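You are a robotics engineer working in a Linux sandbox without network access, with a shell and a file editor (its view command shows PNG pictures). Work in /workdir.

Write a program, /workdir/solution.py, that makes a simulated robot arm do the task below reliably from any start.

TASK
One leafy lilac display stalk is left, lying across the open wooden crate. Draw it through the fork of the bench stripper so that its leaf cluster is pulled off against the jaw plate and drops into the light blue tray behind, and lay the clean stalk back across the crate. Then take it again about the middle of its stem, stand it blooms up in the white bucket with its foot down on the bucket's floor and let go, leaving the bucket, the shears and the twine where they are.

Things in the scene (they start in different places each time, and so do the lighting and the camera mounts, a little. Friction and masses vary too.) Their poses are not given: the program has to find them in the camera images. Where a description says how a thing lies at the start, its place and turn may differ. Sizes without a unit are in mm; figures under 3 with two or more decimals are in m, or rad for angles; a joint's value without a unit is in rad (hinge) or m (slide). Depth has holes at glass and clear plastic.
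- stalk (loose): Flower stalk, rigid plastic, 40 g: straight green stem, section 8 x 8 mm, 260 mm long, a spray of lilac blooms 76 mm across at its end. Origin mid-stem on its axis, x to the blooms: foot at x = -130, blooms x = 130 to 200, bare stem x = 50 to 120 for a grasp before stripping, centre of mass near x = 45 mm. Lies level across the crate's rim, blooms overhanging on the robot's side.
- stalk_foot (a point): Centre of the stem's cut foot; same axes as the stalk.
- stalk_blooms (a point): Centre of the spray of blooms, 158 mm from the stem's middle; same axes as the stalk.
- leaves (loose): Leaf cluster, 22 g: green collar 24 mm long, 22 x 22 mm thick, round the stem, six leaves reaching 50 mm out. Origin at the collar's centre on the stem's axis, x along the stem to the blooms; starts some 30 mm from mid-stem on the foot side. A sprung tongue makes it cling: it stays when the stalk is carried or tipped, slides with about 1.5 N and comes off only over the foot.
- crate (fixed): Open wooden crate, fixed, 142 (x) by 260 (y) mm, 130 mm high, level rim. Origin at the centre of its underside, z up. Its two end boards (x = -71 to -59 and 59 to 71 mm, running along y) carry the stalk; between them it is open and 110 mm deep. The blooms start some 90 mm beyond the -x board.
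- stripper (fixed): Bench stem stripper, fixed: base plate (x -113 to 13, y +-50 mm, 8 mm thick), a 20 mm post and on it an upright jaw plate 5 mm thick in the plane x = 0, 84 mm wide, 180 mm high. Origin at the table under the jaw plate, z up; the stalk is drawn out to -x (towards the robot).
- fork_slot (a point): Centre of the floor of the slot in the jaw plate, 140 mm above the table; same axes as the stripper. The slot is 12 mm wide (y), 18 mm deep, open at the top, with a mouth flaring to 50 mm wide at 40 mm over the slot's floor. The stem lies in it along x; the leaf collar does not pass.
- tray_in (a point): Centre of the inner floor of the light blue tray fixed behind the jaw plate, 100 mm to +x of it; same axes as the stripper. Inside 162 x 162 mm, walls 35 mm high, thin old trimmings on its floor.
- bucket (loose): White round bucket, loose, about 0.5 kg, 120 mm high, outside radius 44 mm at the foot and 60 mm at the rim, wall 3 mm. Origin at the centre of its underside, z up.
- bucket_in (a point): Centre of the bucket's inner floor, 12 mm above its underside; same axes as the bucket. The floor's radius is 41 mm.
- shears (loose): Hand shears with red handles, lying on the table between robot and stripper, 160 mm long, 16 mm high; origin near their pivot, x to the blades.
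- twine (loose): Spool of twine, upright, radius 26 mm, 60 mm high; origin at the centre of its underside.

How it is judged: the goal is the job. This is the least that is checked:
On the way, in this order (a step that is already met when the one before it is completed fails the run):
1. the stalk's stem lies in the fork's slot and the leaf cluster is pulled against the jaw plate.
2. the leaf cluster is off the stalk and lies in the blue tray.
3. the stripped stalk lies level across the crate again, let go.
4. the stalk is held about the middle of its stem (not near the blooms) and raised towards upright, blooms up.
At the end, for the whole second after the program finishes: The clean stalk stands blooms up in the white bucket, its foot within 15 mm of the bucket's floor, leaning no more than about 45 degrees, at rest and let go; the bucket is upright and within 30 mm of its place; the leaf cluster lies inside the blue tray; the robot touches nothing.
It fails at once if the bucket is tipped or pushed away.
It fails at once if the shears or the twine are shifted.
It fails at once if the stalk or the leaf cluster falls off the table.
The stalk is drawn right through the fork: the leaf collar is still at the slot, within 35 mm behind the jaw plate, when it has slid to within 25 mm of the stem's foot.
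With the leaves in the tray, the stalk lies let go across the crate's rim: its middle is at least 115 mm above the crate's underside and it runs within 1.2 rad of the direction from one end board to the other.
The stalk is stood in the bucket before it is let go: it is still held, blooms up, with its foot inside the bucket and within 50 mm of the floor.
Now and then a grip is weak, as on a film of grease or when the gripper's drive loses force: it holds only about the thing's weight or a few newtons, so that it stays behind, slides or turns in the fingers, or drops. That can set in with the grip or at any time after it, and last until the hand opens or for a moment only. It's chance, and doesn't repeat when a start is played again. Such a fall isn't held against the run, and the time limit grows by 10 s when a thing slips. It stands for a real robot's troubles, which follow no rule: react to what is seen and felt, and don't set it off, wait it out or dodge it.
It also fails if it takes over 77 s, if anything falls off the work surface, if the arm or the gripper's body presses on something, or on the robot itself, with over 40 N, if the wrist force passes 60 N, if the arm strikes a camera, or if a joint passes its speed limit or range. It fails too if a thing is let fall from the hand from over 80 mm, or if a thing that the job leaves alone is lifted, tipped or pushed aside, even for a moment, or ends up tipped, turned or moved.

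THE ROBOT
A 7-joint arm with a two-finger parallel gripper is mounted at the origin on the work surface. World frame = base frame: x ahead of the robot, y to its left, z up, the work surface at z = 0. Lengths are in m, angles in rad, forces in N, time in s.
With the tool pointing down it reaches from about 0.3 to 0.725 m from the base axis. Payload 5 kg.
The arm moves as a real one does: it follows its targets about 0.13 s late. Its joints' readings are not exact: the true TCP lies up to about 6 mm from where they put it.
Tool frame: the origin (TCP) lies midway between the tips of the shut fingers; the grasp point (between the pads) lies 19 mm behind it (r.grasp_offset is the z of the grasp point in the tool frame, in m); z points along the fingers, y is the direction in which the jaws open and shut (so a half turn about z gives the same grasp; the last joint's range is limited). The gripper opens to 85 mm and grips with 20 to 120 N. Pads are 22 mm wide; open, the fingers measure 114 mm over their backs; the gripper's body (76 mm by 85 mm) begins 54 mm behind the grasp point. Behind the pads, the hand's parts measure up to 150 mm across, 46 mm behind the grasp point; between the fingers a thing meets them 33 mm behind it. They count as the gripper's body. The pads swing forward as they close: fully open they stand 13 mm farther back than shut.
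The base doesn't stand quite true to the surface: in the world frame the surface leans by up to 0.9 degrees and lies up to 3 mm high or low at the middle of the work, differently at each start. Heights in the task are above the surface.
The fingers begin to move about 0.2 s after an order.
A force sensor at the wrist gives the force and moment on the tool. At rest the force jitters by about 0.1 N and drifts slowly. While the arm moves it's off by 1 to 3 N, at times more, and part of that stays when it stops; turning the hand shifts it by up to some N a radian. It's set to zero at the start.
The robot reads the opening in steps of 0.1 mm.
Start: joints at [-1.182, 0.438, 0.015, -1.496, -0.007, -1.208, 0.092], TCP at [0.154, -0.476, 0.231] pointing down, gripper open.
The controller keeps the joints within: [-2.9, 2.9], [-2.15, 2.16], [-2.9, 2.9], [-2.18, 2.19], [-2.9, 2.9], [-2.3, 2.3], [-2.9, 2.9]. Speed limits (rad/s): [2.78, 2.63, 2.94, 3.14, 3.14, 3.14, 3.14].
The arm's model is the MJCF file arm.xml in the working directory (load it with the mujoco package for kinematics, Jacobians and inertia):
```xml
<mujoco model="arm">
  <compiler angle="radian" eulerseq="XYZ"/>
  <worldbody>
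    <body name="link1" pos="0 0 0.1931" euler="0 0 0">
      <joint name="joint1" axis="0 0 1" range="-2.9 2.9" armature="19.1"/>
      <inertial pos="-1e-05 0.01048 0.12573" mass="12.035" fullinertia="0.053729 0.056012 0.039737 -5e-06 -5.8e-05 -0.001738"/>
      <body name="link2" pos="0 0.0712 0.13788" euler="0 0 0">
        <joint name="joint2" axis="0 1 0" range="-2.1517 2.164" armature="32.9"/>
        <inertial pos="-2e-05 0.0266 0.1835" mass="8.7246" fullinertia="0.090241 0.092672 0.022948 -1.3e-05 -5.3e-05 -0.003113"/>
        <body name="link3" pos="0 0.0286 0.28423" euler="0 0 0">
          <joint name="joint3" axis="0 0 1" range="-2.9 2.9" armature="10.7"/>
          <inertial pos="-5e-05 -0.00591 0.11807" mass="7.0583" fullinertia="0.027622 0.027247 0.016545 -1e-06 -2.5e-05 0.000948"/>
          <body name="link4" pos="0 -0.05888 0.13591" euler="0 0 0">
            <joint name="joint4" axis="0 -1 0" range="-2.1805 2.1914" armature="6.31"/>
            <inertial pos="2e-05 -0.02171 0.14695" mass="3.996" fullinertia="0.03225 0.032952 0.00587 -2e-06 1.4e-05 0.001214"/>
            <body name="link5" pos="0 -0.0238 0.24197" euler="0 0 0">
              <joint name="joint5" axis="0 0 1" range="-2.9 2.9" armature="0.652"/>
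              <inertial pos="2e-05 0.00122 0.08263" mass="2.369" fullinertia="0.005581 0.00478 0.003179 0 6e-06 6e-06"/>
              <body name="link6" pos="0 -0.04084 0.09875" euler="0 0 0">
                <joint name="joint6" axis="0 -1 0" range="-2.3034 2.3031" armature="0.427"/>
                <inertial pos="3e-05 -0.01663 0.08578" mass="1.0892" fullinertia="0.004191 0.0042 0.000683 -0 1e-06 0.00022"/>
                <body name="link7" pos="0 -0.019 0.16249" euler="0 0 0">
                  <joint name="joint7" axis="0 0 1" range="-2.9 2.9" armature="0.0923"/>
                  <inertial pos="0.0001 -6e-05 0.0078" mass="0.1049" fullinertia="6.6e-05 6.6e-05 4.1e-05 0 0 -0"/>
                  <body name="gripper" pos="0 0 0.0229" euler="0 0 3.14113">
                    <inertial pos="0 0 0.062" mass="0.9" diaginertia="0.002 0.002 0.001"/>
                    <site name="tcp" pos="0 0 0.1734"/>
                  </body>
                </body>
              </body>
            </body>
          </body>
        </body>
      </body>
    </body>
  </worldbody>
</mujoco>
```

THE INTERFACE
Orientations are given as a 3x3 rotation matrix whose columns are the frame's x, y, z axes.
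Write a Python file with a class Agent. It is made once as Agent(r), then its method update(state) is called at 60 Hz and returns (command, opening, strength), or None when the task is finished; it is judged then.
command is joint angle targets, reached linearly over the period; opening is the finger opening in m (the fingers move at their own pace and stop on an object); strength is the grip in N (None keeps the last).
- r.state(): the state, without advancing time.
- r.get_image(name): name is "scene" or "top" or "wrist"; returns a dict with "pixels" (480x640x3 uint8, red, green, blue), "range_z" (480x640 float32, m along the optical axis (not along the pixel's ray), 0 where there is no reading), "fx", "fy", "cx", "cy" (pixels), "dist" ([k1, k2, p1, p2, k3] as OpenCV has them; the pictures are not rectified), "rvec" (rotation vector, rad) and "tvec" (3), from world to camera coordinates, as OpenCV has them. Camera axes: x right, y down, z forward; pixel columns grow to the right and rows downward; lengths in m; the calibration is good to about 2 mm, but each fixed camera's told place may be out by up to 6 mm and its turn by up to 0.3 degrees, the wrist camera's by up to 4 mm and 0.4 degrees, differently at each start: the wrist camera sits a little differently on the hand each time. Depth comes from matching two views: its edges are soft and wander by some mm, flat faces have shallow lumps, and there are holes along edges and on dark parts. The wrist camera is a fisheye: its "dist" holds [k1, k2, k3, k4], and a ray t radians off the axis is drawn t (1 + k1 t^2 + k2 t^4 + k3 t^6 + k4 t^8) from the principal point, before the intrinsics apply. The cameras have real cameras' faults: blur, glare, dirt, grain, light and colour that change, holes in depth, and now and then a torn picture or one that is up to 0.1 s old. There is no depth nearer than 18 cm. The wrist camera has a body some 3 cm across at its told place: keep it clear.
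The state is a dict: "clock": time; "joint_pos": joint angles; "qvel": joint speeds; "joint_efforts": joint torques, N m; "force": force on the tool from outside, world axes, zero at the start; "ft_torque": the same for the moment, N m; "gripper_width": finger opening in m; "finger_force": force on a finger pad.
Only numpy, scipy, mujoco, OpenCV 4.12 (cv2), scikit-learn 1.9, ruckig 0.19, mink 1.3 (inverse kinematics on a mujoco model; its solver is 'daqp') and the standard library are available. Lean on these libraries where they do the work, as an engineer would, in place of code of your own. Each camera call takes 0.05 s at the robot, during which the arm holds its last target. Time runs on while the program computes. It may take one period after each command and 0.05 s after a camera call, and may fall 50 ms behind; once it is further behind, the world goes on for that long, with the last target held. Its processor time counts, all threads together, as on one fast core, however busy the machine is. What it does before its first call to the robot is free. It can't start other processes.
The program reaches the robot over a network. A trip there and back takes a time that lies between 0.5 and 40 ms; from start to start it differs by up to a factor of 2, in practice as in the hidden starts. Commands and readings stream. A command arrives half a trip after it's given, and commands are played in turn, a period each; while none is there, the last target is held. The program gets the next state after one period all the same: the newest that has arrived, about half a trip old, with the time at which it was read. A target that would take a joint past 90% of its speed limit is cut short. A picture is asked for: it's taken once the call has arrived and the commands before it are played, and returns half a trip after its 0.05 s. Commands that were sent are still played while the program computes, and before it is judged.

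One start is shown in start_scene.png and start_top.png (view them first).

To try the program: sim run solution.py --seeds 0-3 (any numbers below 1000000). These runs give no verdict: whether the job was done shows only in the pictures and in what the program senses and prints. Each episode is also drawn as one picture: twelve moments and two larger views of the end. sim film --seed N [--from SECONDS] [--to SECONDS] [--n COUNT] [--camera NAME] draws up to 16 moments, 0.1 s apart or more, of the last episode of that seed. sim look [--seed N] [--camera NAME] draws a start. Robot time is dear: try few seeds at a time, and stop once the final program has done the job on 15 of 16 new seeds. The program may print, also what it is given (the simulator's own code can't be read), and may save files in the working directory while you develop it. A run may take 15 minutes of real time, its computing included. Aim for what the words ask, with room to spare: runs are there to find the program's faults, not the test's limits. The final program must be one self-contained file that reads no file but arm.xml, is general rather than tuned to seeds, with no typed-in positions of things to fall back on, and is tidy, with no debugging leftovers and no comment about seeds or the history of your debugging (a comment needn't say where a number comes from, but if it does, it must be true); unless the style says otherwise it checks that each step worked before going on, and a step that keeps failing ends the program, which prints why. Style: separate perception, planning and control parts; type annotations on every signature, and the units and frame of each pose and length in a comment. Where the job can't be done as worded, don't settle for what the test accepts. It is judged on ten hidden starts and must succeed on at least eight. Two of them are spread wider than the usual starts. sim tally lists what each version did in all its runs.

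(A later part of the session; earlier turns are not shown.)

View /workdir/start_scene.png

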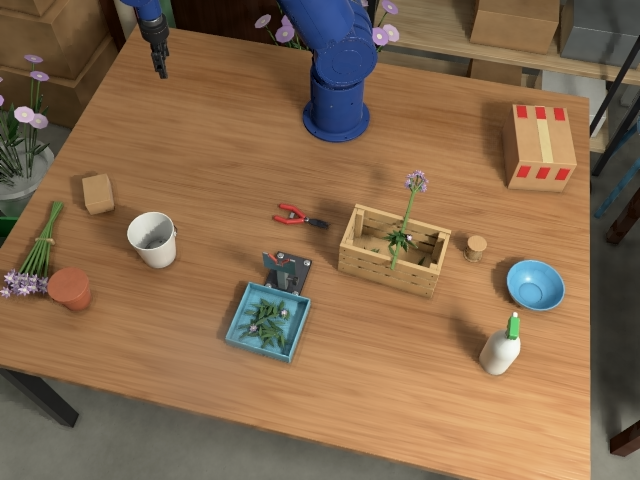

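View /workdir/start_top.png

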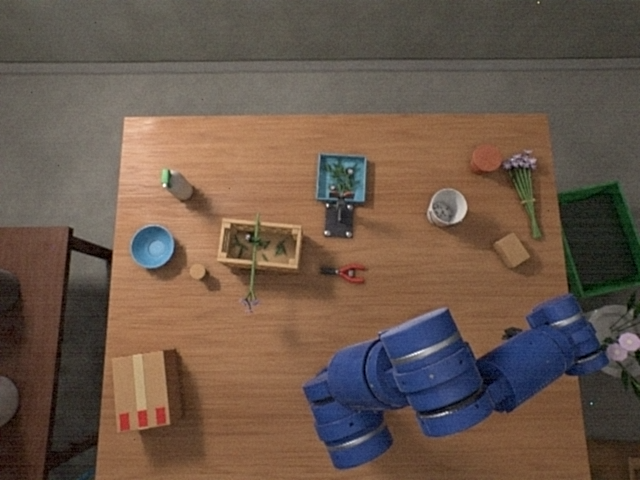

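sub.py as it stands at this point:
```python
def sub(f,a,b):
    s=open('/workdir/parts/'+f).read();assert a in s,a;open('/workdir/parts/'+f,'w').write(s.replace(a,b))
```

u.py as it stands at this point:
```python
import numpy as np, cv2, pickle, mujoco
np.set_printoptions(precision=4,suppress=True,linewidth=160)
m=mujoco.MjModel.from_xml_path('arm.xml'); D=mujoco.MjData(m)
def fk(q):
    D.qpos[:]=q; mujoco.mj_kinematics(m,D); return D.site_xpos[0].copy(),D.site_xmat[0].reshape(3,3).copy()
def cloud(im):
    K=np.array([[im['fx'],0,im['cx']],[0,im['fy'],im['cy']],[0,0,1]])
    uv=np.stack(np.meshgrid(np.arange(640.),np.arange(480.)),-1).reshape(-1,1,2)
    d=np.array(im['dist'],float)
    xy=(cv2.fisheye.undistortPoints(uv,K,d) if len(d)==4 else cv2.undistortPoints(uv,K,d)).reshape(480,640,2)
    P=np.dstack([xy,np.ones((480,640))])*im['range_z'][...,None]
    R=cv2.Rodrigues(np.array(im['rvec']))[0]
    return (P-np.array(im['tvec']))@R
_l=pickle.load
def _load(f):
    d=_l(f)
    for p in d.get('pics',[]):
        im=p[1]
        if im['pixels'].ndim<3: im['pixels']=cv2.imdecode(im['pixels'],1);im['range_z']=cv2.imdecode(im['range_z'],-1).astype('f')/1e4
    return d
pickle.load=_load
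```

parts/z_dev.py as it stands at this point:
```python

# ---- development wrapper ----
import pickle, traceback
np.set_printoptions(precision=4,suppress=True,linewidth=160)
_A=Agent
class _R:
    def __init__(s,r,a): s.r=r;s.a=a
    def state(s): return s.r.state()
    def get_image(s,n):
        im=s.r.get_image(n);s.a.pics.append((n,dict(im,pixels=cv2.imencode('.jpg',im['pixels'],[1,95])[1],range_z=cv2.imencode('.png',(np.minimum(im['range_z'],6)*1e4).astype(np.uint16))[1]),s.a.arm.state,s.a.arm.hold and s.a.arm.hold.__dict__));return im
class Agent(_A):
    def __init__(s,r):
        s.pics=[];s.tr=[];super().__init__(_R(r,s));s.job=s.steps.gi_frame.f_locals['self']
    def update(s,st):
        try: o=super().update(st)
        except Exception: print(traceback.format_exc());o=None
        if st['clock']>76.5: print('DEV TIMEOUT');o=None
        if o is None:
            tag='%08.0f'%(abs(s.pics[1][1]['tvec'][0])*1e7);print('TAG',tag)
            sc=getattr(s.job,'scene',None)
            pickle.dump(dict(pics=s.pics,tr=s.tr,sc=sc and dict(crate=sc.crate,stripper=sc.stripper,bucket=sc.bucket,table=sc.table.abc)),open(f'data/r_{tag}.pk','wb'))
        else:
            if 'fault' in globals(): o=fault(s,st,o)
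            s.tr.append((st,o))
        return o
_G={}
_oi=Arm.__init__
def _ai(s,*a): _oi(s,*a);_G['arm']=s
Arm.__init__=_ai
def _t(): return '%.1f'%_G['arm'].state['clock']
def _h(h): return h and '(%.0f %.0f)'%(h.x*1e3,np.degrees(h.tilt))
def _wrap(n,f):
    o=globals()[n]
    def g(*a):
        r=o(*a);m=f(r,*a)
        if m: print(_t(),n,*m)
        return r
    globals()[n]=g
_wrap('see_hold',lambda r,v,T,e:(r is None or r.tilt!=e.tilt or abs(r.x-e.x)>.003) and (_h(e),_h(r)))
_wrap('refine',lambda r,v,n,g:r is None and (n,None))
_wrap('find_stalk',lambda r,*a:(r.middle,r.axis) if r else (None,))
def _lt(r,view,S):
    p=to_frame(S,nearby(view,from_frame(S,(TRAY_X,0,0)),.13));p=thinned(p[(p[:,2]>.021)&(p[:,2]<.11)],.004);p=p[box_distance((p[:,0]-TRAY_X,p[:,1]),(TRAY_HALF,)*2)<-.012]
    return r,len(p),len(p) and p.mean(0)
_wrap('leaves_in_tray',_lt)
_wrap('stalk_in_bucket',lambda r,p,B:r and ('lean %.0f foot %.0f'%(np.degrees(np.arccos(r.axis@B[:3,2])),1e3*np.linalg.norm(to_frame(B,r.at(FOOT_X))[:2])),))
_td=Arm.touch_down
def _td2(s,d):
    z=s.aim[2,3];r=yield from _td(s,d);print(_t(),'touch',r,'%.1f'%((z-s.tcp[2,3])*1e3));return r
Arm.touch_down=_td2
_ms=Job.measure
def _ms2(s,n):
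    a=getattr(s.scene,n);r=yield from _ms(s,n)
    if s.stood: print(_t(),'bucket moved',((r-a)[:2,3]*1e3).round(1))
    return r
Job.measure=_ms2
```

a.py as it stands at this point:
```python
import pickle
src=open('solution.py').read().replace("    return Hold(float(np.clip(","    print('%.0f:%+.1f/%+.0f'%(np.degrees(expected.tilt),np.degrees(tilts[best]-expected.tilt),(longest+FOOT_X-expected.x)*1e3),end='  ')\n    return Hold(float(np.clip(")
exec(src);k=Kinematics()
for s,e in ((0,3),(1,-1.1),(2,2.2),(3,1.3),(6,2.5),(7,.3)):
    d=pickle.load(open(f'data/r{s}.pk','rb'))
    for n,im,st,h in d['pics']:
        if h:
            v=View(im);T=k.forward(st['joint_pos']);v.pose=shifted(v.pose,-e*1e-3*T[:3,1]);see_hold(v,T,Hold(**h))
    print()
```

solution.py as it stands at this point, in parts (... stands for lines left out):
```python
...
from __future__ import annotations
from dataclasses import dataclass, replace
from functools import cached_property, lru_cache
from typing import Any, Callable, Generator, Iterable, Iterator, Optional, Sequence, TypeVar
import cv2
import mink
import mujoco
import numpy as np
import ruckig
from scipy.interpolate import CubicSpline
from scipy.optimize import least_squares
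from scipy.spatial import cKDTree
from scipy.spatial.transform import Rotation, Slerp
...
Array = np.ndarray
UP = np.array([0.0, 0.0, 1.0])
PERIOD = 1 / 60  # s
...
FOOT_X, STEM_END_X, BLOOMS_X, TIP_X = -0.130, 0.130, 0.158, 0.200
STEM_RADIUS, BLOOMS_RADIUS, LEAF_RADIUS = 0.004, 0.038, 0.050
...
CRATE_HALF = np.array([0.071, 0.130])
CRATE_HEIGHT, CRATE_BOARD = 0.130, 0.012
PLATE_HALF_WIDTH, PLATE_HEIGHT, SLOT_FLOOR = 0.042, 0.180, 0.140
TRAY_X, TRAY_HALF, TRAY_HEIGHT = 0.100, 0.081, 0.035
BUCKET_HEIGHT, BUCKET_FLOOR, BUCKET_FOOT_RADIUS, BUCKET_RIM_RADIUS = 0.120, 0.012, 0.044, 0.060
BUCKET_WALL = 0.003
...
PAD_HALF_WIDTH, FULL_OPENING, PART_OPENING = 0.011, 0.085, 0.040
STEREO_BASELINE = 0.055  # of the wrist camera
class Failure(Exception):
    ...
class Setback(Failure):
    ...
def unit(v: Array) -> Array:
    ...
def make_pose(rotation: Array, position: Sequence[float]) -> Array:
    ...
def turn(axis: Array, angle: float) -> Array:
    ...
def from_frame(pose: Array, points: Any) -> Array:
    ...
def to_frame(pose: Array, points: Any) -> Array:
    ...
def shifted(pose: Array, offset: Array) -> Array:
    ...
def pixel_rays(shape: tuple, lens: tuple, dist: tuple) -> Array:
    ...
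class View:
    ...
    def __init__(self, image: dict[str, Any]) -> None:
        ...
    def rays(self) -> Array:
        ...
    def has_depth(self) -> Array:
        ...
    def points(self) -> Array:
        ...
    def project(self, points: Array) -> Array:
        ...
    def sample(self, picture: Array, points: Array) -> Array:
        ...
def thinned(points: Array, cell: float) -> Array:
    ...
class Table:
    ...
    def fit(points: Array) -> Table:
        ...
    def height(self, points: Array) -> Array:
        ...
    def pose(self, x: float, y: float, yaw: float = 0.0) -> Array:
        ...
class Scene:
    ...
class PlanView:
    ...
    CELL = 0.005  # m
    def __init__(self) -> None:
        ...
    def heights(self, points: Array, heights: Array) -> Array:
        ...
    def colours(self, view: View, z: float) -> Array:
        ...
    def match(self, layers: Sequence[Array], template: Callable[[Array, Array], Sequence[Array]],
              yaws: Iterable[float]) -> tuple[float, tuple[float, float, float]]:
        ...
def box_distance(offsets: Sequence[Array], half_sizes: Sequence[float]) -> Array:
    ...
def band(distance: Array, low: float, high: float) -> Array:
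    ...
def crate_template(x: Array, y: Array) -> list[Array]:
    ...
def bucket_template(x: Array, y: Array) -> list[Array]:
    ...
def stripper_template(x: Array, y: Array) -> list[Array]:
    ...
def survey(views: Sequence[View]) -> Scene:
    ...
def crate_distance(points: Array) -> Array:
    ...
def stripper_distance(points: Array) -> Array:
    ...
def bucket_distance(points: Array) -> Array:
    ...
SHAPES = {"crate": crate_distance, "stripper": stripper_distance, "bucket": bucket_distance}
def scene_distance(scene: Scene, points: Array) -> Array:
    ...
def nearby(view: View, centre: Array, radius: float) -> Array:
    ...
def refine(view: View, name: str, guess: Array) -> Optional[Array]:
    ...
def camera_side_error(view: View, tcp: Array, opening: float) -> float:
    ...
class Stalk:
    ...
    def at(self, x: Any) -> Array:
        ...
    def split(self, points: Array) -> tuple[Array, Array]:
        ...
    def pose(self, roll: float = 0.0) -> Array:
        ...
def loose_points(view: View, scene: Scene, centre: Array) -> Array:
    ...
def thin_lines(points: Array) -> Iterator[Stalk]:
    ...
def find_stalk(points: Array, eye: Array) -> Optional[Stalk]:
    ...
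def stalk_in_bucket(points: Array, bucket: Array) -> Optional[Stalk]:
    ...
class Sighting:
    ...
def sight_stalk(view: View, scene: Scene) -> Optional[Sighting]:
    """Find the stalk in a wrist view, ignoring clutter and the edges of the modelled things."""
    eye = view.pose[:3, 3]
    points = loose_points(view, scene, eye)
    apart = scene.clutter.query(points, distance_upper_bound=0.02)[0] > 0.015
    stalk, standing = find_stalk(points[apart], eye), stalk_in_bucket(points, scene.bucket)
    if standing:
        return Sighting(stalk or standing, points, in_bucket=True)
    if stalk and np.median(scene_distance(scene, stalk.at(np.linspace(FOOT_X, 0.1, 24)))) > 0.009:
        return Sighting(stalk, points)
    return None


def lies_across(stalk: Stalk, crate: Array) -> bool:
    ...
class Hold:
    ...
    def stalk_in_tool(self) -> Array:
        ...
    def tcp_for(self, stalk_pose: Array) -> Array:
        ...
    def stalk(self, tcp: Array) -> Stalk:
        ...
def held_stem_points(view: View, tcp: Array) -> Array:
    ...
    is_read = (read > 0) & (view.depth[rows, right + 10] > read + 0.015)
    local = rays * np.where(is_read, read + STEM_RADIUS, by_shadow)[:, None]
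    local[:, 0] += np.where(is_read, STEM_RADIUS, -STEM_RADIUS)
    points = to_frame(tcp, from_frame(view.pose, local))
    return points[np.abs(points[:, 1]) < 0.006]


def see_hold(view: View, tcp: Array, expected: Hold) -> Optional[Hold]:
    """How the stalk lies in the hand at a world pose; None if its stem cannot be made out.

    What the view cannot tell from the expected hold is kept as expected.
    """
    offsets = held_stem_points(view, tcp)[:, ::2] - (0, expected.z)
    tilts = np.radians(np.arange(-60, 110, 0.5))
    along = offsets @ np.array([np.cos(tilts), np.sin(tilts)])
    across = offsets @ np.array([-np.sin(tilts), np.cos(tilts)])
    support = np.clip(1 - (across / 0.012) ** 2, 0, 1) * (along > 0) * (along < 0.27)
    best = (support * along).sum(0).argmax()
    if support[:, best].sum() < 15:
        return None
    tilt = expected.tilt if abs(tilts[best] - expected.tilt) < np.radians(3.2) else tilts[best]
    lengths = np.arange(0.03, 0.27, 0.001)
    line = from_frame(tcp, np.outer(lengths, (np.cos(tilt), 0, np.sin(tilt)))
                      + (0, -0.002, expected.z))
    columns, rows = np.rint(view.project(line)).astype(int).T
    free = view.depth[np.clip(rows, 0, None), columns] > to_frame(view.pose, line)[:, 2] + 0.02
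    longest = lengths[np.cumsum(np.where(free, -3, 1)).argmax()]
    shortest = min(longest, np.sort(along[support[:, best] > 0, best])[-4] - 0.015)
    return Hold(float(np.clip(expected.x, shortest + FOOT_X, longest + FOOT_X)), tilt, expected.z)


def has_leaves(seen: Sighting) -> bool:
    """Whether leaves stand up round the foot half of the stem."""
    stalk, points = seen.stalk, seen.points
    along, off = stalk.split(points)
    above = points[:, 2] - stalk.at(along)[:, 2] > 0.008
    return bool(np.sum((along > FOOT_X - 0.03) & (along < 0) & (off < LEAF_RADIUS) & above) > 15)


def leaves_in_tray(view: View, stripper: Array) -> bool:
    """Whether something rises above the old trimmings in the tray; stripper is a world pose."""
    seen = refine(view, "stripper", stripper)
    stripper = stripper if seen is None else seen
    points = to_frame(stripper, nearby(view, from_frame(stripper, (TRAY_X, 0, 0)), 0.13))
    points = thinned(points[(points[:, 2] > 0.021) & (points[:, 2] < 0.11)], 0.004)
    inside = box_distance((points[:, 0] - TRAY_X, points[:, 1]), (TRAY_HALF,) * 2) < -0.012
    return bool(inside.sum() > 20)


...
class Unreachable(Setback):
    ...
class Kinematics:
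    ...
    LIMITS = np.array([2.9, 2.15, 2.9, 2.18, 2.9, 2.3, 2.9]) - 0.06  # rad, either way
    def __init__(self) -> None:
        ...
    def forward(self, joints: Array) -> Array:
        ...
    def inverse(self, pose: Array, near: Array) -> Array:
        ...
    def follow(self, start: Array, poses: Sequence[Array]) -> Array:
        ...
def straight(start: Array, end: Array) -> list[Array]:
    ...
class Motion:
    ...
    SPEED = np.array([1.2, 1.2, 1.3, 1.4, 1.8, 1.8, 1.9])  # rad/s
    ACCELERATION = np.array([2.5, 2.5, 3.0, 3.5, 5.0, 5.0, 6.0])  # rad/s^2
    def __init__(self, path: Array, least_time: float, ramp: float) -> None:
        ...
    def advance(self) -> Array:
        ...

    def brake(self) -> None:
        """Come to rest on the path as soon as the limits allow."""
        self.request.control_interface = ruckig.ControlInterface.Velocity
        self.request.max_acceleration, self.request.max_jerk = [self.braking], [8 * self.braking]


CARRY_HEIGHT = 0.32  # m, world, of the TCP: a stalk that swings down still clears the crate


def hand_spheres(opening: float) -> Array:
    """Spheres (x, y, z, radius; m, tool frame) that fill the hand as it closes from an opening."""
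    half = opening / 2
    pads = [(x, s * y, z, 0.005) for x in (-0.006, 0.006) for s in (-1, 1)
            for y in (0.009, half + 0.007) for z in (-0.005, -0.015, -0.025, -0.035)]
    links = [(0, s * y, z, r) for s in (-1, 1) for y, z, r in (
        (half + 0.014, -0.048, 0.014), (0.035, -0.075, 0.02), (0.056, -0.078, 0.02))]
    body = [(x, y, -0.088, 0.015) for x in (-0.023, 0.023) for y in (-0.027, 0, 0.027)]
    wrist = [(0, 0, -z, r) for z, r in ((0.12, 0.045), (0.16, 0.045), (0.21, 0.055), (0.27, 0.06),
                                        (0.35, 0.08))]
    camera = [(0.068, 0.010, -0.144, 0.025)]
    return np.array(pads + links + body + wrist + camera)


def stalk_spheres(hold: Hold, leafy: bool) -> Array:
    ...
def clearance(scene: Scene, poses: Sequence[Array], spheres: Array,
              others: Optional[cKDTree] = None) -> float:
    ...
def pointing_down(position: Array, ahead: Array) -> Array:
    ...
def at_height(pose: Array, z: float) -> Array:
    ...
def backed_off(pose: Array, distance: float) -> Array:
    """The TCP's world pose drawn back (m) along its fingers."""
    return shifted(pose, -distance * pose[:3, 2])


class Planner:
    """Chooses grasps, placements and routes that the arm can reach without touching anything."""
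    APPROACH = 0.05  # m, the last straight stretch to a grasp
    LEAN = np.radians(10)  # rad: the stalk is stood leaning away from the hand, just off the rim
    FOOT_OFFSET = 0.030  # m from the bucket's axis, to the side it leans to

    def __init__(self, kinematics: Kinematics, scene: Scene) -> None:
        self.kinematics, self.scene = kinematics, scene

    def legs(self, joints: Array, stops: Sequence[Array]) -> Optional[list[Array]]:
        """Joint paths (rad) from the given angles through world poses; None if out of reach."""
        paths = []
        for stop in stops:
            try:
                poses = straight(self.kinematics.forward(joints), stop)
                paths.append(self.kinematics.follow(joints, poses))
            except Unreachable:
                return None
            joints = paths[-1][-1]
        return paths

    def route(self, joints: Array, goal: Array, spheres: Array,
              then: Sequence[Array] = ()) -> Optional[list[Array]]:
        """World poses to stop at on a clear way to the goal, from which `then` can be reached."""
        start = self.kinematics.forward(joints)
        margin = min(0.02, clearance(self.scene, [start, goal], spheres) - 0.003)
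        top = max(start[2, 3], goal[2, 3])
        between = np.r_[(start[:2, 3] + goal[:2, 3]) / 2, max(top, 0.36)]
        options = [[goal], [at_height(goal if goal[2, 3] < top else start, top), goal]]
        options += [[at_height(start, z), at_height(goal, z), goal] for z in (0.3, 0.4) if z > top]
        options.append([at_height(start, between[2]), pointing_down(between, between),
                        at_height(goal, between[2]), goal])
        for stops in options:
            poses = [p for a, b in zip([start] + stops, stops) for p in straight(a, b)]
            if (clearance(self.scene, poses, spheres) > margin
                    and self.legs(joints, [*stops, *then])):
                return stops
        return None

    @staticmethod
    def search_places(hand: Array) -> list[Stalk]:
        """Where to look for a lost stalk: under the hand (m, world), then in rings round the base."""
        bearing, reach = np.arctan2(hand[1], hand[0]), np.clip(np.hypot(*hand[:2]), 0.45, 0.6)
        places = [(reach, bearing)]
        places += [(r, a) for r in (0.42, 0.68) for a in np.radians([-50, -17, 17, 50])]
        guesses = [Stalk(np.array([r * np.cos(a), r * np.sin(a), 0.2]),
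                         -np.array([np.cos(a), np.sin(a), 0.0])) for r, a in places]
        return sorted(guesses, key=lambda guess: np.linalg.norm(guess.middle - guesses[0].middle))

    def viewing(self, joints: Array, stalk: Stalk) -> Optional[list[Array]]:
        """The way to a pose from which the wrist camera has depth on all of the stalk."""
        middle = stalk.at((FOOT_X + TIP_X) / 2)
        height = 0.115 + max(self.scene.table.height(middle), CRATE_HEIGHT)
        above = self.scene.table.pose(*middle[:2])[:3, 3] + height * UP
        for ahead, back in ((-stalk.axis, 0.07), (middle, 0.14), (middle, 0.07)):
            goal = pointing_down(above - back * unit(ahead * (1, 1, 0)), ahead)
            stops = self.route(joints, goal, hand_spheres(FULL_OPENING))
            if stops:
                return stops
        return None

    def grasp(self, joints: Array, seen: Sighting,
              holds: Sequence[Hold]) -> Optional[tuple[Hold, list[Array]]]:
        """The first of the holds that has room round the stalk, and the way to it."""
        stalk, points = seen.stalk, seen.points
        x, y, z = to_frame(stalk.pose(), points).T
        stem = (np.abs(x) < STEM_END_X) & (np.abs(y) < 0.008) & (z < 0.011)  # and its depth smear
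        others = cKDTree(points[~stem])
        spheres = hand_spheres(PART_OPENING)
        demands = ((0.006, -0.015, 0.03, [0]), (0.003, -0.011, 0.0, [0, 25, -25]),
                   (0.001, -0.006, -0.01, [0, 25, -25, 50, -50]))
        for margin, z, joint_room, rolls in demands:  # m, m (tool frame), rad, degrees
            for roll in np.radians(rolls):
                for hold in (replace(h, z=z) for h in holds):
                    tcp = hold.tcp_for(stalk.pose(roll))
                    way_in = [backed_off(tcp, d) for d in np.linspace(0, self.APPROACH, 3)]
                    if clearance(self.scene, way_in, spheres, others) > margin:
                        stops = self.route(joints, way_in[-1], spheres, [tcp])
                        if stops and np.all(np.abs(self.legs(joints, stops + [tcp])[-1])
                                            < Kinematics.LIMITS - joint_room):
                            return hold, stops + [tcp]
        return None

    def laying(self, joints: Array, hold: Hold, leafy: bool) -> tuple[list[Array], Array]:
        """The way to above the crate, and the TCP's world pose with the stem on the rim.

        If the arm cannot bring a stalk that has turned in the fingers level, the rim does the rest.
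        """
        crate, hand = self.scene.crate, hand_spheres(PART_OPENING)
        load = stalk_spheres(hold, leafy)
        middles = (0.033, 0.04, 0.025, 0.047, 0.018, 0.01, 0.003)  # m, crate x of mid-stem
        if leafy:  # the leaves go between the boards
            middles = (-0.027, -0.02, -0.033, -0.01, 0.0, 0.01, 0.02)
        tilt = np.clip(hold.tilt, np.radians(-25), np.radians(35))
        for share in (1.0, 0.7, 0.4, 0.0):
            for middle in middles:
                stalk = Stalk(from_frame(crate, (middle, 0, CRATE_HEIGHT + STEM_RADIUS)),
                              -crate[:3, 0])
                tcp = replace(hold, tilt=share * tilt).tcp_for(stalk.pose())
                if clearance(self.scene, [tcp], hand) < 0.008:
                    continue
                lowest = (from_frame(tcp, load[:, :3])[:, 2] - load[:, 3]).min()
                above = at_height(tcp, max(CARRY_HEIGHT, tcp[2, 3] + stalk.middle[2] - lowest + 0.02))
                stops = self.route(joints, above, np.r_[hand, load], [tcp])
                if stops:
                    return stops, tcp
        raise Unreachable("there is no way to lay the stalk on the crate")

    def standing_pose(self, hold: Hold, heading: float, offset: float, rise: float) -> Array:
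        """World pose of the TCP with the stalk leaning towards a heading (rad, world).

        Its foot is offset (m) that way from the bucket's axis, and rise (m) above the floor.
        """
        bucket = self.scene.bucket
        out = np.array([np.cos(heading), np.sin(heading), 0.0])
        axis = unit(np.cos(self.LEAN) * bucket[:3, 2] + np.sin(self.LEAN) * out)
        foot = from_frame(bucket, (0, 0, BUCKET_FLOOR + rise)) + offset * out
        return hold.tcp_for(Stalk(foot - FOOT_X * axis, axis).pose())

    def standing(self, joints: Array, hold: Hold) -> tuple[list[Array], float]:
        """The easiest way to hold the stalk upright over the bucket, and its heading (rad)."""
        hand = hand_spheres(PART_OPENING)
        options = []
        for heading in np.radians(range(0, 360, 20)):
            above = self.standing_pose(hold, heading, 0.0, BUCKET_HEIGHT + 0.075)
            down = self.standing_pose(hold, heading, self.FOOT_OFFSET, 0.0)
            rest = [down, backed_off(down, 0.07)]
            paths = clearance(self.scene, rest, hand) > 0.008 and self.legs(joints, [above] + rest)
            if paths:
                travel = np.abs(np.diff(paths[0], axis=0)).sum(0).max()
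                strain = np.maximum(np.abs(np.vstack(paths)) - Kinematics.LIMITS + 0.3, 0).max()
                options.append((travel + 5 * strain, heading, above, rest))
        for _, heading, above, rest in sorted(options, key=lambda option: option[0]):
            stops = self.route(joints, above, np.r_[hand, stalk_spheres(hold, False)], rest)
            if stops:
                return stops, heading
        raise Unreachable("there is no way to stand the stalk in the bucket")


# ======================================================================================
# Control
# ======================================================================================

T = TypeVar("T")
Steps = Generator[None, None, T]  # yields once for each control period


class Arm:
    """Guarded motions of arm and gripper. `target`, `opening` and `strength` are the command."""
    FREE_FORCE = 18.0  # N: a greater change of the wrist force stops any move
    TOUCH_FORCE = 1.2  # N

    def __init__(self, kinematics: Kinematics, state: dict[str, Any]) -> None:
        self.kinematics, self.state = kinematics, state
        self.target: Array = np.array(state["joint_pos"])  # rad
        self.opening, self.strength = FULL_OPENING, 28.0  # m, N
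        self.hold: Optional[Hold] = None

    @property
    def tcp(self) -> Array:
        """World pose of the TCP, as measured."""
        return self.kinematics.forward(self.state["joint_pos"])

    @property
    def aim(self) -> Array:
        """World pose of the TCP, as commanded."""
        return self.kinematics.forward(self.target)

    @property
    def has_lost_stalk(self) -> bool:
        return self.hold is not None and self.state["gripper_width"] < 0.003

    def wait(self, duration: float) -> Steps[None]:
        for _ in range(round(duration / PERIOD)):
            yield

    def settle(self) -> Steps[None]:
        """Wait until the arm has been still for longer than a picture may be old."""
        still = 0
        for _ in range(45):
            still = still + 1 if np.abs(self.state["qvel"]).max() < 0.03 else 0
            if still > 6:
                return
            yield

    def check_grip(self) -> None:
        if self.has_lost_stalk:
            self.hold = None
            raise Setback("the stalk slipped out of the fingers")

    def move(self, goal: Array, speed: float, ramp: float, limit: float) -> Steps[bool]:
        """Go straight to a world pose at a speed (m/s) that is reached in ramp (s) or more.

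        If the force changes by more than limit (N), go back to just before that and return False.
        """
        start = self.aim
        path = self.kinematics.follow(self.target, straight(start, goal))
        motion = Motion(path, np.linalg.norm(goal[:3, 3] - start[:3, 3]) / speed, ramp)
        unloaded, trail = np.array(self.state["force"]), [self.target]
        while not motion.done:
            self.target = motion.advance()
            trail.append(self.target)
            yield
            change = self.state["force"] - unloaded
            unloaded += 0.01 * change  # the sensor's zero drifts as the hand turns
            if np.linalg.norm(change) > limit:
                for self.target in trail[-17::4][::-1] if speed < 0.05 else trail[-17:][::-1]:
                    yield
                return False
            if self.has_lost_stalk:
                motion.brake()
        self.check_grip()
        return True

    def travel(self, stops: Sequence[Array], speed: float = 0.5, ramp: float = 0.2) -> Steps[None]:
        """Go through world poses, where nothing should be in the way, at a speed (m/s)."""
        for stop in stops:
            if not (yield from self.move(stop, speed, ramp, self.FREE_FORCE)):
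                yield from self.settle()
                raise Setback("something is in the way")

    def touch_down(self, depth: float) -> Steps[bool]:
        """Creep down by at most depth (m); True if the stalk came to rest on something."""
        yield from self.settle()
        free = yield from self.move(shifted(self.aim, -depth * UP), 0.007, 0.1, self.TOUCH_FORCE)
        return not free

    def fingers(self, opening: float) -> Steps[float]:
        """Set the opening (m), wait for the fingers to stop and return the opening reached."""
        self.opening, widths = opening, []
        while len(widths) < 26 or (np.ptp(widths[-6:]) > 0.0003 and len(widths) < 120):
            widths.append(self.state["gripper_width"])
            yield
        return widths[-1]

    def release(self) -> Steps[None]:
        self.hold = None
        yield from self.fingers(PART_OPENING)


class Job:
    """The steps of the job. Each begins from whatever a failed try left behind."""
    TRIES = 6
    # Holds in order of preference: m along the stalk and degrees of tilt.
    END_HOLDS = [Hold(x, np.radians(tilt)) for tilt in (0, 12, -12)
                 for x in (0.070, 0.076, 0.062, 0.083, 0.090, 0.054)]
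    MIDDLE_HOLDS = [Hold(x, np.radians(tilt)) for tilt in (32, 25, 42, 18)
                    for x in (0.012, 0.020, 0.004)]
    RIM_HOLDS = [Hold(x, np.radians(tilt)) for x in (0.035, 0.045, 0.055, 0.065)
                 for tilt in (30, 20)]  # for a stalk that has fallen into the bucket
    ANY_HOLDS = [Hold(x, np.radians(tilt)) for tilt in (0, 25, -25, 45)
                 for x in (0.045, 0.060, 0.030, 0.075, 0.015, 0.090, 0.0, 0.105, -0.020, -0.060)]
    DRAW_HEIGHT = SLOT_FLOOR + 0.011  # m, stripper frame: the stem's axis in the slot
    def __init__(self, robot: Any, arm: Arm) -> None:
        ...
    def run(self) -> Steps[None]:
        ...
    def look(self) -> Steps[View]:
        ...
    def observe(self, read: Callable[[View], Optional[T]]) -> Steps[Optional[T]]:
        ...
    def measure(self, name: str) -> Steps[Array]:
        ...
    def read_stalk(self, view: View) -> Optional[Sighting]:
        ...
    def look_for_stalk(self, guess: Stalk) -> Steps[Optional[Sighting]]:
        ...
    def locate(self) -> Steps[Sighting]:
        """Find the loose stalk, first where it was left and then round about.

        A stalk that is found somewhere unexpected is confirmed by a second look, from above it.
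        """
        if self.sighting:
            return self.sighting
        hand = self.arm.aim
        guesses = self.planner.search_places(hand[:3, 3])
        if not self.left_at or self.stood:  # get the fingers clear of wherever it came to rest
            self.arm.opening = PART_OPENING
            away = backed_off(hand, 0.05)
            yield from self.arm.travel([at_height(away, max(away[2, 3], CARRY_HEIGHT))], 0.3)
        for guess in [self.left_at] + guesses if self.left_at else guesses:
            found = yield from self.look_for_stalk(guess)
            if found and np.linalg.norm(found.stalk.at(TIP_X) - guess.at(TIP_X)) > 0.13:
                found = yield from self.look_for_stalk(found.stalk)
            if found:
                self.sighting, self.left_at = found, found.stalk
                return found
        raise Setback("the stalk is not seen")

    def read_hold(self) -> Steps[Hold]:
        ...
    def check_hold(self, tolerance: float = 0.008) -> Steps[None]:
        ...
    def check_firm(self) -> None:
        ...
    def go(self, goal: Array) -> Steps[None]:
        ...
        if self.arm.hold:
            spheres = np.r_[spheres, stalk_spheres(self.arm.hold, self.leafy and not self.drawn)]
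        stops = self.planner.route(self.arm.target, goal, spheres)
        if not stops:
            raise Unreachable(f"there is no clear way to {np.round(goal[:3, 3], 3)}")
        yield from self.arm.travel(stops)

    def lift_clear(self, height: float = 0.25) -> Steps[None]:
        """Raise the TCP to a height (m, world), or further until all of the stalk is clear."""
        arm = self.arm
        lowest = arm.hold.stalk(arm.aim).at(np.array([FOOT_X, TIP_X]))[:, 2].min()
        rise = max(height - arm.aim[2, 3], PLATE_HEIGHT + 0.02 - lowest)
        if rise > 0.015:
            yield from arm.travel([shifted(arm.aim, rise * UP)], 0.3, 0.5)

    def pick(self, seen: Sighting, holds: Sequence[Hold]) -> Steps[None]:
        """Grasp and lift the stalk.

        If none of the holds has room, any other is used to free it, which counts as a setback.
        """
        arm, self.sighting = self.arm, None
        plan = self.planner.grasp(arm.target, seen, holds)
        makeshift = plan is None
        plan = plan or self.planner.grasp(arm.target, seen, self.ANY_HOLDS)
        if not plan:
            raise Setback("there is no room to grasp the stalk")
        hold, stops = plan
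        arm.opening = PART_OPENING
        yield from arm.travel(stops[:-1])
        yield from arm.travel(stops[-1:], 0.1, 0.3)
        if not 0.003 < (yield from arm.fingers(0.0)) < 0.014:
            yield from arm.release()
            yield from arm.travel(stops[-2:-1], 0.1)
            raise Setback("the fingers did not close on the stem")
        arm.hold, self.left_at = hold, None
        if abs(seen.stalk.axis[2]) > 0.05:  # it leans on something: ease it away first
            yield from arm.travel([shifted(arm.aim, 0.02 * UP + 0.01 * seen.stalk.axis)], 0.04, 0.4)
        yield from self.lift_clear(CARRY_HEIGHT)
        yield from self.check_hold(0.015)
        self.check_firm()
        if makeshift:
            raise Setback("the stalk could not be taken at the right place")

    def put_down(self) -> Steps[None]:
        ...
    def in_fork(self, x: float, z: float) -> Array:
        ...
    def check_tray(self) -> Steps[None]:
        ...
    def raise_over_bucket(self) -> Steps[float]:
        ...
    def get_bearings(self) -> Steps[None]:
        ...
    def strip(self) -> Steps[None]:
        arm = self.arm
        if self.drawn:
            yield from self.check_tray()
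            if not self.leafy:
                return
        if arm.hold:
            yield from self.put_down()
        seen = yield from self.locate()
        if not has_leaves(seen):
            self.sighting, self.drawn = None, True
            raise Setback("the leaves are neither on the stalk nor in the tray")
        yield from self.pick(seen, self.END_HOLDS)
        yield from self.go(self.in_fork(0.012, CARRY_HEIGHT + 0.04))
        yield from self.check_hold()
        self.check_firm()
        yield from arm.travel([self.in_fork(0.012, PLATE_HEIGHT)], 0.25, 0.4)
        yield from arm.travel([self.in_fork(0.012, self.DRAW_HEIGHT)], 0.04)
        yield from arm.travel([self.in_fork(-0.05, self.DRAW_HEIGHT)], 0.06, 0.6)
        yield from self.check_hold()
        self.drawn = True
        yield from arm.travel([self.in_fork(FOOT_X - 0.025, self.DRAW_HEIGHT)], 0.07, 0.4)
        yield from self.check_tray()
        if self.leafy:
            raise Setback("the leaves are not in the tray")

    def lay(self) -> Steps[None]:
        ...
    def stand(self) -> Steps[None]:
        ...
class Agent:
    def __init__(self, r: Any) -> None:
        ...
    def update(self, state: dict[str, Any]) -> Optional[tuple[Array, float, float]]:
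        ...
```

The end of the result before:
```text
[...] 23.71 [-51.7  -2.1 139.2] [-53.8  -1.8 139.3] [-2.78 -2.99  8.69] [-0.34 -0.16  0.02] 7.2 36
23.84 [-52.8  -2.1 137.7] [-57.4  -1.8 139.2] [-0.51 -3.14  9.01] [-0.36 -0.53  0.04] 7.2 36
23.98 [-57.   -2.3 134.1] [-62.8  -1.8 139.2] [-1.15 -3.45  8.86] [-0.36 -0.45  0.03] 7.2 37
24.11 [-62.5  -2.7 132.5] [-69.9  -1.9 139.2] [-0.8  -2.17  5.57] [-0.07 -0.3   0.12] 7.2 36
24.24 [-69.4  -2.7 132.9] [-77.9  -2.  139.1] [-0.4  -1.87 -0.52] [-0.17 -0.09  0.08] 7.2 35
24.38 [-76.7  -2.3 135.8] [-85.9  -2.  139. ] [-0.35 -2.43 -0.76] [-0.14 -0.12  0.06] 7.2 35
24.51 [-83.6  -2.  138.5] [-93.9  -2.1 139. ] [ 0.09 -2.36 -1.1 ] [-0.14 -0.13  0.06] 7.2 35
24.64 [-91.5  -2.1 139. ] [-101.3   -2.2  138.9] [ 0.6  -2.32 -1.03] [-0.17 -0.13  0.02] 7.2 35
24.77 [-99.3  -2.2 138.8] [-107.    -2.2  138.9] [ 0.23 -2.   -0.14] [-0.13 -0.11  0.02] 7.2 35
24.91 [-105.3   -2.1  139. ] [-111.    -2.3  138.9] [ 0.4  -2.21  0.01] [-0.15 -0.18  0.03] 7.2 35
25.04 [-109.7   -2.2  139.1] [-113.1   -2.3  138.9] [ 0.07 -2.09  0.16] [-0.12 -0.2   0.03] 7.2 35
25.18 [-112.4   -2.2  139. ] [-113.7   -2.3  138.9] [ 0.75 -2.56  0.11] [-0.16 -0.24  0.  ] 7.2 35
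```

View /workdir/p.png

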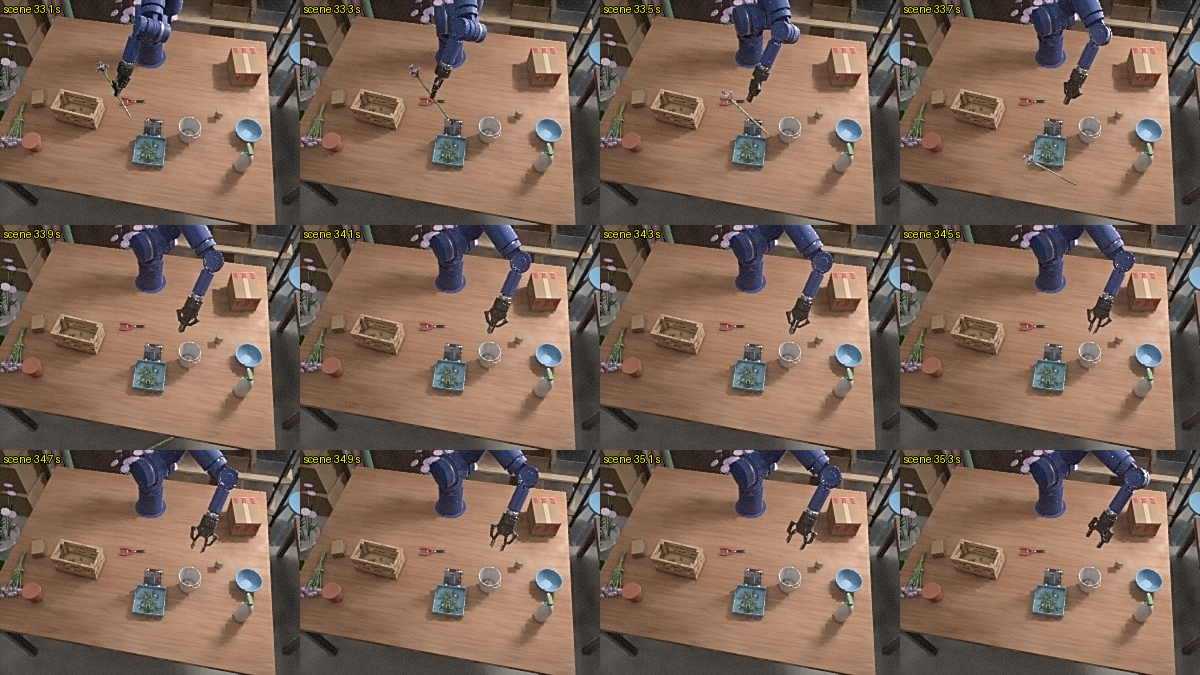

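```bash
cd /workdir; python3 - <<'E'
from sub import sub
s=open('parts/d_zhold.py').read()
a=s.index('def see_hold');b=s.index('def leaves_in_tray')
s=s[:a]+'''def stem_through(points: Array, z: float) -> tuple[float, float, float, Array]:
    """The best line through points (m, tool frame) that crosses the tool axis at z (m).

    Returns its score, z, its tilt (rad) and how far along it (m) its supporting points lie.
    """
    offsets = points[:, ::2] - (0, z)
    tilts = np.radians(np.arange(-60, 110, 0.5))
    along = offsets @ np.array([np.cos(tilts), np.sin(tilts)])
    across = offsets @ np.array([-np.sin(tilts), np.cos(tilts)])
    support = np.clip(1 - (across / 0.009) ** 2, 0, 1) * (along > 0) * (along < 0.27)
    best = (support * along).sum(0).argmax()
    return support[:, best].sum(), z, tilts[best], np.sort(along[support[:, best] > 0, best])


def see_hold(view: View, tcp: Array, expected: Hold) -> Optional[Hold]:
    """How the stalk lies in the hand at a world pose; None if its stem cannot be made out.

    What the view cannot tell from the expected hold is kept as expected.
    """
    points = held_stem_points(view, tcp)
    score, z, tilt, reach = stem_through(points, expected.z)
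    other = max(stem_through(points, depth) for depth in np.linspace(-0.05, 0.0, 11))
    if other[0] > 1.12 * score and abs(other[1] - z) > 0.007:
        score, z, tilt, reach = other
    elif abs(tilt - expected.tilt) < np.radians(3.2):
        tilt = expected.tilt
    if score < 15:
        return None
    lengths = np.arange(0.03, 0.27, 0.001)
    line = from_frame(tcp, np.outer(lengths, (np.cos(tilt), 0, np.sin(tilt))) + (0, -0.002, z))
    columns, rows = np.rint(view.project(line)).astype(int).T
    free = view.depth[np.clip(rows, 0, None), columns] > to_frame(view.pose, line)[:, 2] + 0.02
    longest = lengths[np.cumsum(np.where(free, -3, 1)).argmax()]  # to where the background shows
    shortest = min(longest, reach[-4] - 0.015)
    x = expected.x
    if not shortest <= x - FOOT_X <= longest:
        x = FOOT_X + min(longest, shortest + 0.025)
    return Hold(float(x), float(tilt), float(z))


def leaves_front(seen: Sighting) -> Optional[float]:
    """Where the leaves end towards the blooms (m, stalk x); None if the stem is bare."""
    x, y, z = to_frame(seen.stalk.pose(), seen.points).T
    leaves = x[(x > FOOT_X - 0.03) & (x < 0.07) & (np.hypot(y, z) < LEAF_RADIUS) & (z > 0.008)]
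    return float(np.percentile(leaves, 95)) if len(leaves) > 15 else None


'''+s[b:]
open('parts/d_zhold.py','w').write(s)
sub('g_ctl.py','''        if not has_leaves(seen):
''','''        front = leaves_front(seen)
        if front is None:
''')
sub('g_ctl.py','''        yield from self.pick(seen, self.END_HOLDS)
''','''        entry = max(0.012, front + 0.018)  # m, stalk x: where the stem goes into the slot
        yield from self.pick(seen, [hold for hold in self.END_HOLDS if hold.x > entry + 0.03])
''')
sub('g_ctl.py','in_fork(0.012, ','in_fork(entry, ')
sub('g_ctl.py','''        unloaded, trail = np.array(self.state["force"]), [self.target]
''','''        unloaded, trail = np.array(self.state["force"]), [self.target]
        if np.linalg.norm(unloaded) > 10 and limit >= self.FREE_FORCE:  # it starts in contact
            unloaded, limit = np.zeros(3), np.linalg.norm(unloaded) + 10
''')
sub('g_ctl.py','''        for stop in stops:
            if not (yield from self.move(stop, speed,''','''        if self.hold:
            speed = min(speed, self.CARRY_SPEED)
        for stop in stops:
            if not (yield from self.move(stop, speed,''')
sub('g_ctl.py','''    TOUCH_FORCE = 1.2  # N
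''','''    TOUCH_FORCE = 1.2  # N
    CARRY_SPEED = 0.28  # m/s: a stalk that slips out is not thrown far
''')
sub('g_ctl.py','self.lift_clear(CARRY_HEIGHT)','self.lift_clear(self.LEAFY_HEIGHT if self.leafy else CARRY_HEIGHT)')
sub('g_ctl.py','CARRY_HEIGHT + 0.04','self.LEAFY_HEIGHT + 0.03')
sub('g_ctl.py','height: float = 0.25','height: float = CARRY_HEIGHT')
sub('g_ctl.py','max(away[2, 3], CARRY_HEIGHT)','max(away[2, 3], 0.32)')
sub('g_ctl.py','''    DRAW_HEIGHT =''','''    LEAFY_HEIGHT = 0.31  # m, world, of the TCP: a foot that swings down still clears the crate
    DRAW_HEIGHT =''')
sub('f_plan.py','CARRY_HEIGHT = 0.32  # m, world, of the TCP: a stalk that swings down still clears the crate','CARRY_HEIGHT = 0.25  # m, world, of the TCP')
sub('f_plan.py','''((0.006, -0.015, 0.03, [0]), (0.003, -0.011, 0.0, [0, 25, -25]),
                   (0.001, -0.006,''','''((0.007, -0.015, 0.03, [0]), (0.007, -0.010, 0.0, [0, 25, -25]),
                   (0.005, -0.007,''')
sub('f_plan.py','''    pads = [(x, s * y, z, 0.005) for x in (-0.006, 0.006) for s in (-1, 1)
            for y in (0.009, half + 0.007) for z in (-0.005, -0.015, -0.025, -0.035)]''','''    pads = [(x, s * y, z, 0.003) for x in (-0.009, 0, 0.009) for s in (-1, 1)
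            for y in (0.007, half + 0.003, half + 0.011) for z in (-0.002, -0.013, -0.024, -0.035)]''')
sub('g_ctl.py','arm.travel(stops[-1:], 0.1, 0.3)','arm.travel(stops[-1:], 0.08, 0.4)')
sub('d_stalk.py','''    apart = scene.clutter.query(points, distance_upper_bound=0.02)[0] > 0.015
''','''    apart = ((scene.clutter.query(points, distance_upper_bound=0.02)[0] > 0.015)
             & (np.linalg.norm(points[:, :2], axis=1) < 1.0))
''') if 0 else None
sub('d_stalk.py','''    if stalk and np.median(scene_distance(scene, stalk.at(np.linspace(FOOT_X, 0.1, 24)))) > 0.009:
        return Sighting(stalk, points)
    return None
''','''    if not stalk or np.linalg.norm(stalk.middle[:2]) > 0.85:
        return None
    gaps = scene_distance(scene, stalk.at(np.linspace(FOOT_X, STEM_END_X, 27)))
    return Sighting(stalk, points) if np.median(gaps) > 0.009 else None
''')
sub('d_stalk.py','Find the stalk in a wrist view, ignoring clutter and the edges of the modelled things.','Find the stalk in a wrist view: within reach, and not clutter or a modelled thing\'s edge.')
sub('z_dev.py',"'(%.0f %.0f)'%(h.x*1e3,np.degrees(h.tilt))","'(%.0f %.0f %.0f)'%(h.x*1e3,np.degrees(h.tilt),h.z*1e3)")
E
cat parts/[a-g]_*.py > solution.py; cat > a.py <<'E'
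from u import pickle
from solution import *
k=Kinematics();_h=lambda h:h and '(%.0f %.0f %.0f)'%(h.x*1e3,np.degrees(h.tilt),h.z*1e3)
for s,e in ((0,3),(1,-1.1),(2,2.2),(3,1.3),(4,.8),(5,1.3),(6,2.5),(7,.3)):
    d=pickle.load(open(f'data/r{s}.pk','rb'));P=d['pics'];j=Job(None,None);j.scene=survey([View(P[0][1]),View(P[1][1])])
    for n,im,st,h in P[4:]:
        v=View(im);T=k.forward(st['joint_pos']);v.pose=shifted(v.pose,-e*1e-3*T[:3,1])
        if h:
            h=Hold(**h);r=see_hold(v,T,h)
            if r is None or r.tilt!=h.tilt or abs(r.x-h.x)>.003: print(s,'%.1f'%st['clock'],_h(h),_h(r))
        elif st['clock']<30:
            r=j.read_stalk(v);print(s,'  front',r and leaves_front(r))
E
python3 a.py
```

```text
0   front -0.02927654026523654
0   front None
0 32.2 (12 32 -15) None
0 32.4 (12 32 -15) None
1   front -0.019628372519729004
1   front None
2   front -0.01783872914541362
2   front None
2 32.1 (12 32 -15) None
2 32.3 (12 32 -15) None
3   front -0.021759477964965235
3 19.9 (70 0 -15) None
3   front None
4   front -0.019866410628616635
4   front None
4 42.5 (12 32 -15) (99 18 0)
4 42.6 (12 32 -15) (102 18 0)
4 45.1 (81 23 -15) (81 19 0)
4 45.3 (81 23 -15) (81 19 0)
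5   front -0.019651853733376416
5   front 0.011084769768218766
5   front 0.011202608599756326
5 25.3 (70 0 -15) (70 -24 -15)
5 25.5 (70 0 -15) (70 -24 -15)
6   front -0.017784576113177276
6   front None
7   front -0.022043923566372265
7 8.2 (70 0 -15) (70 10 -15)
7 8.3 (70 0 -15) (70 10 -15)
7   front -0.029701057953593596
```

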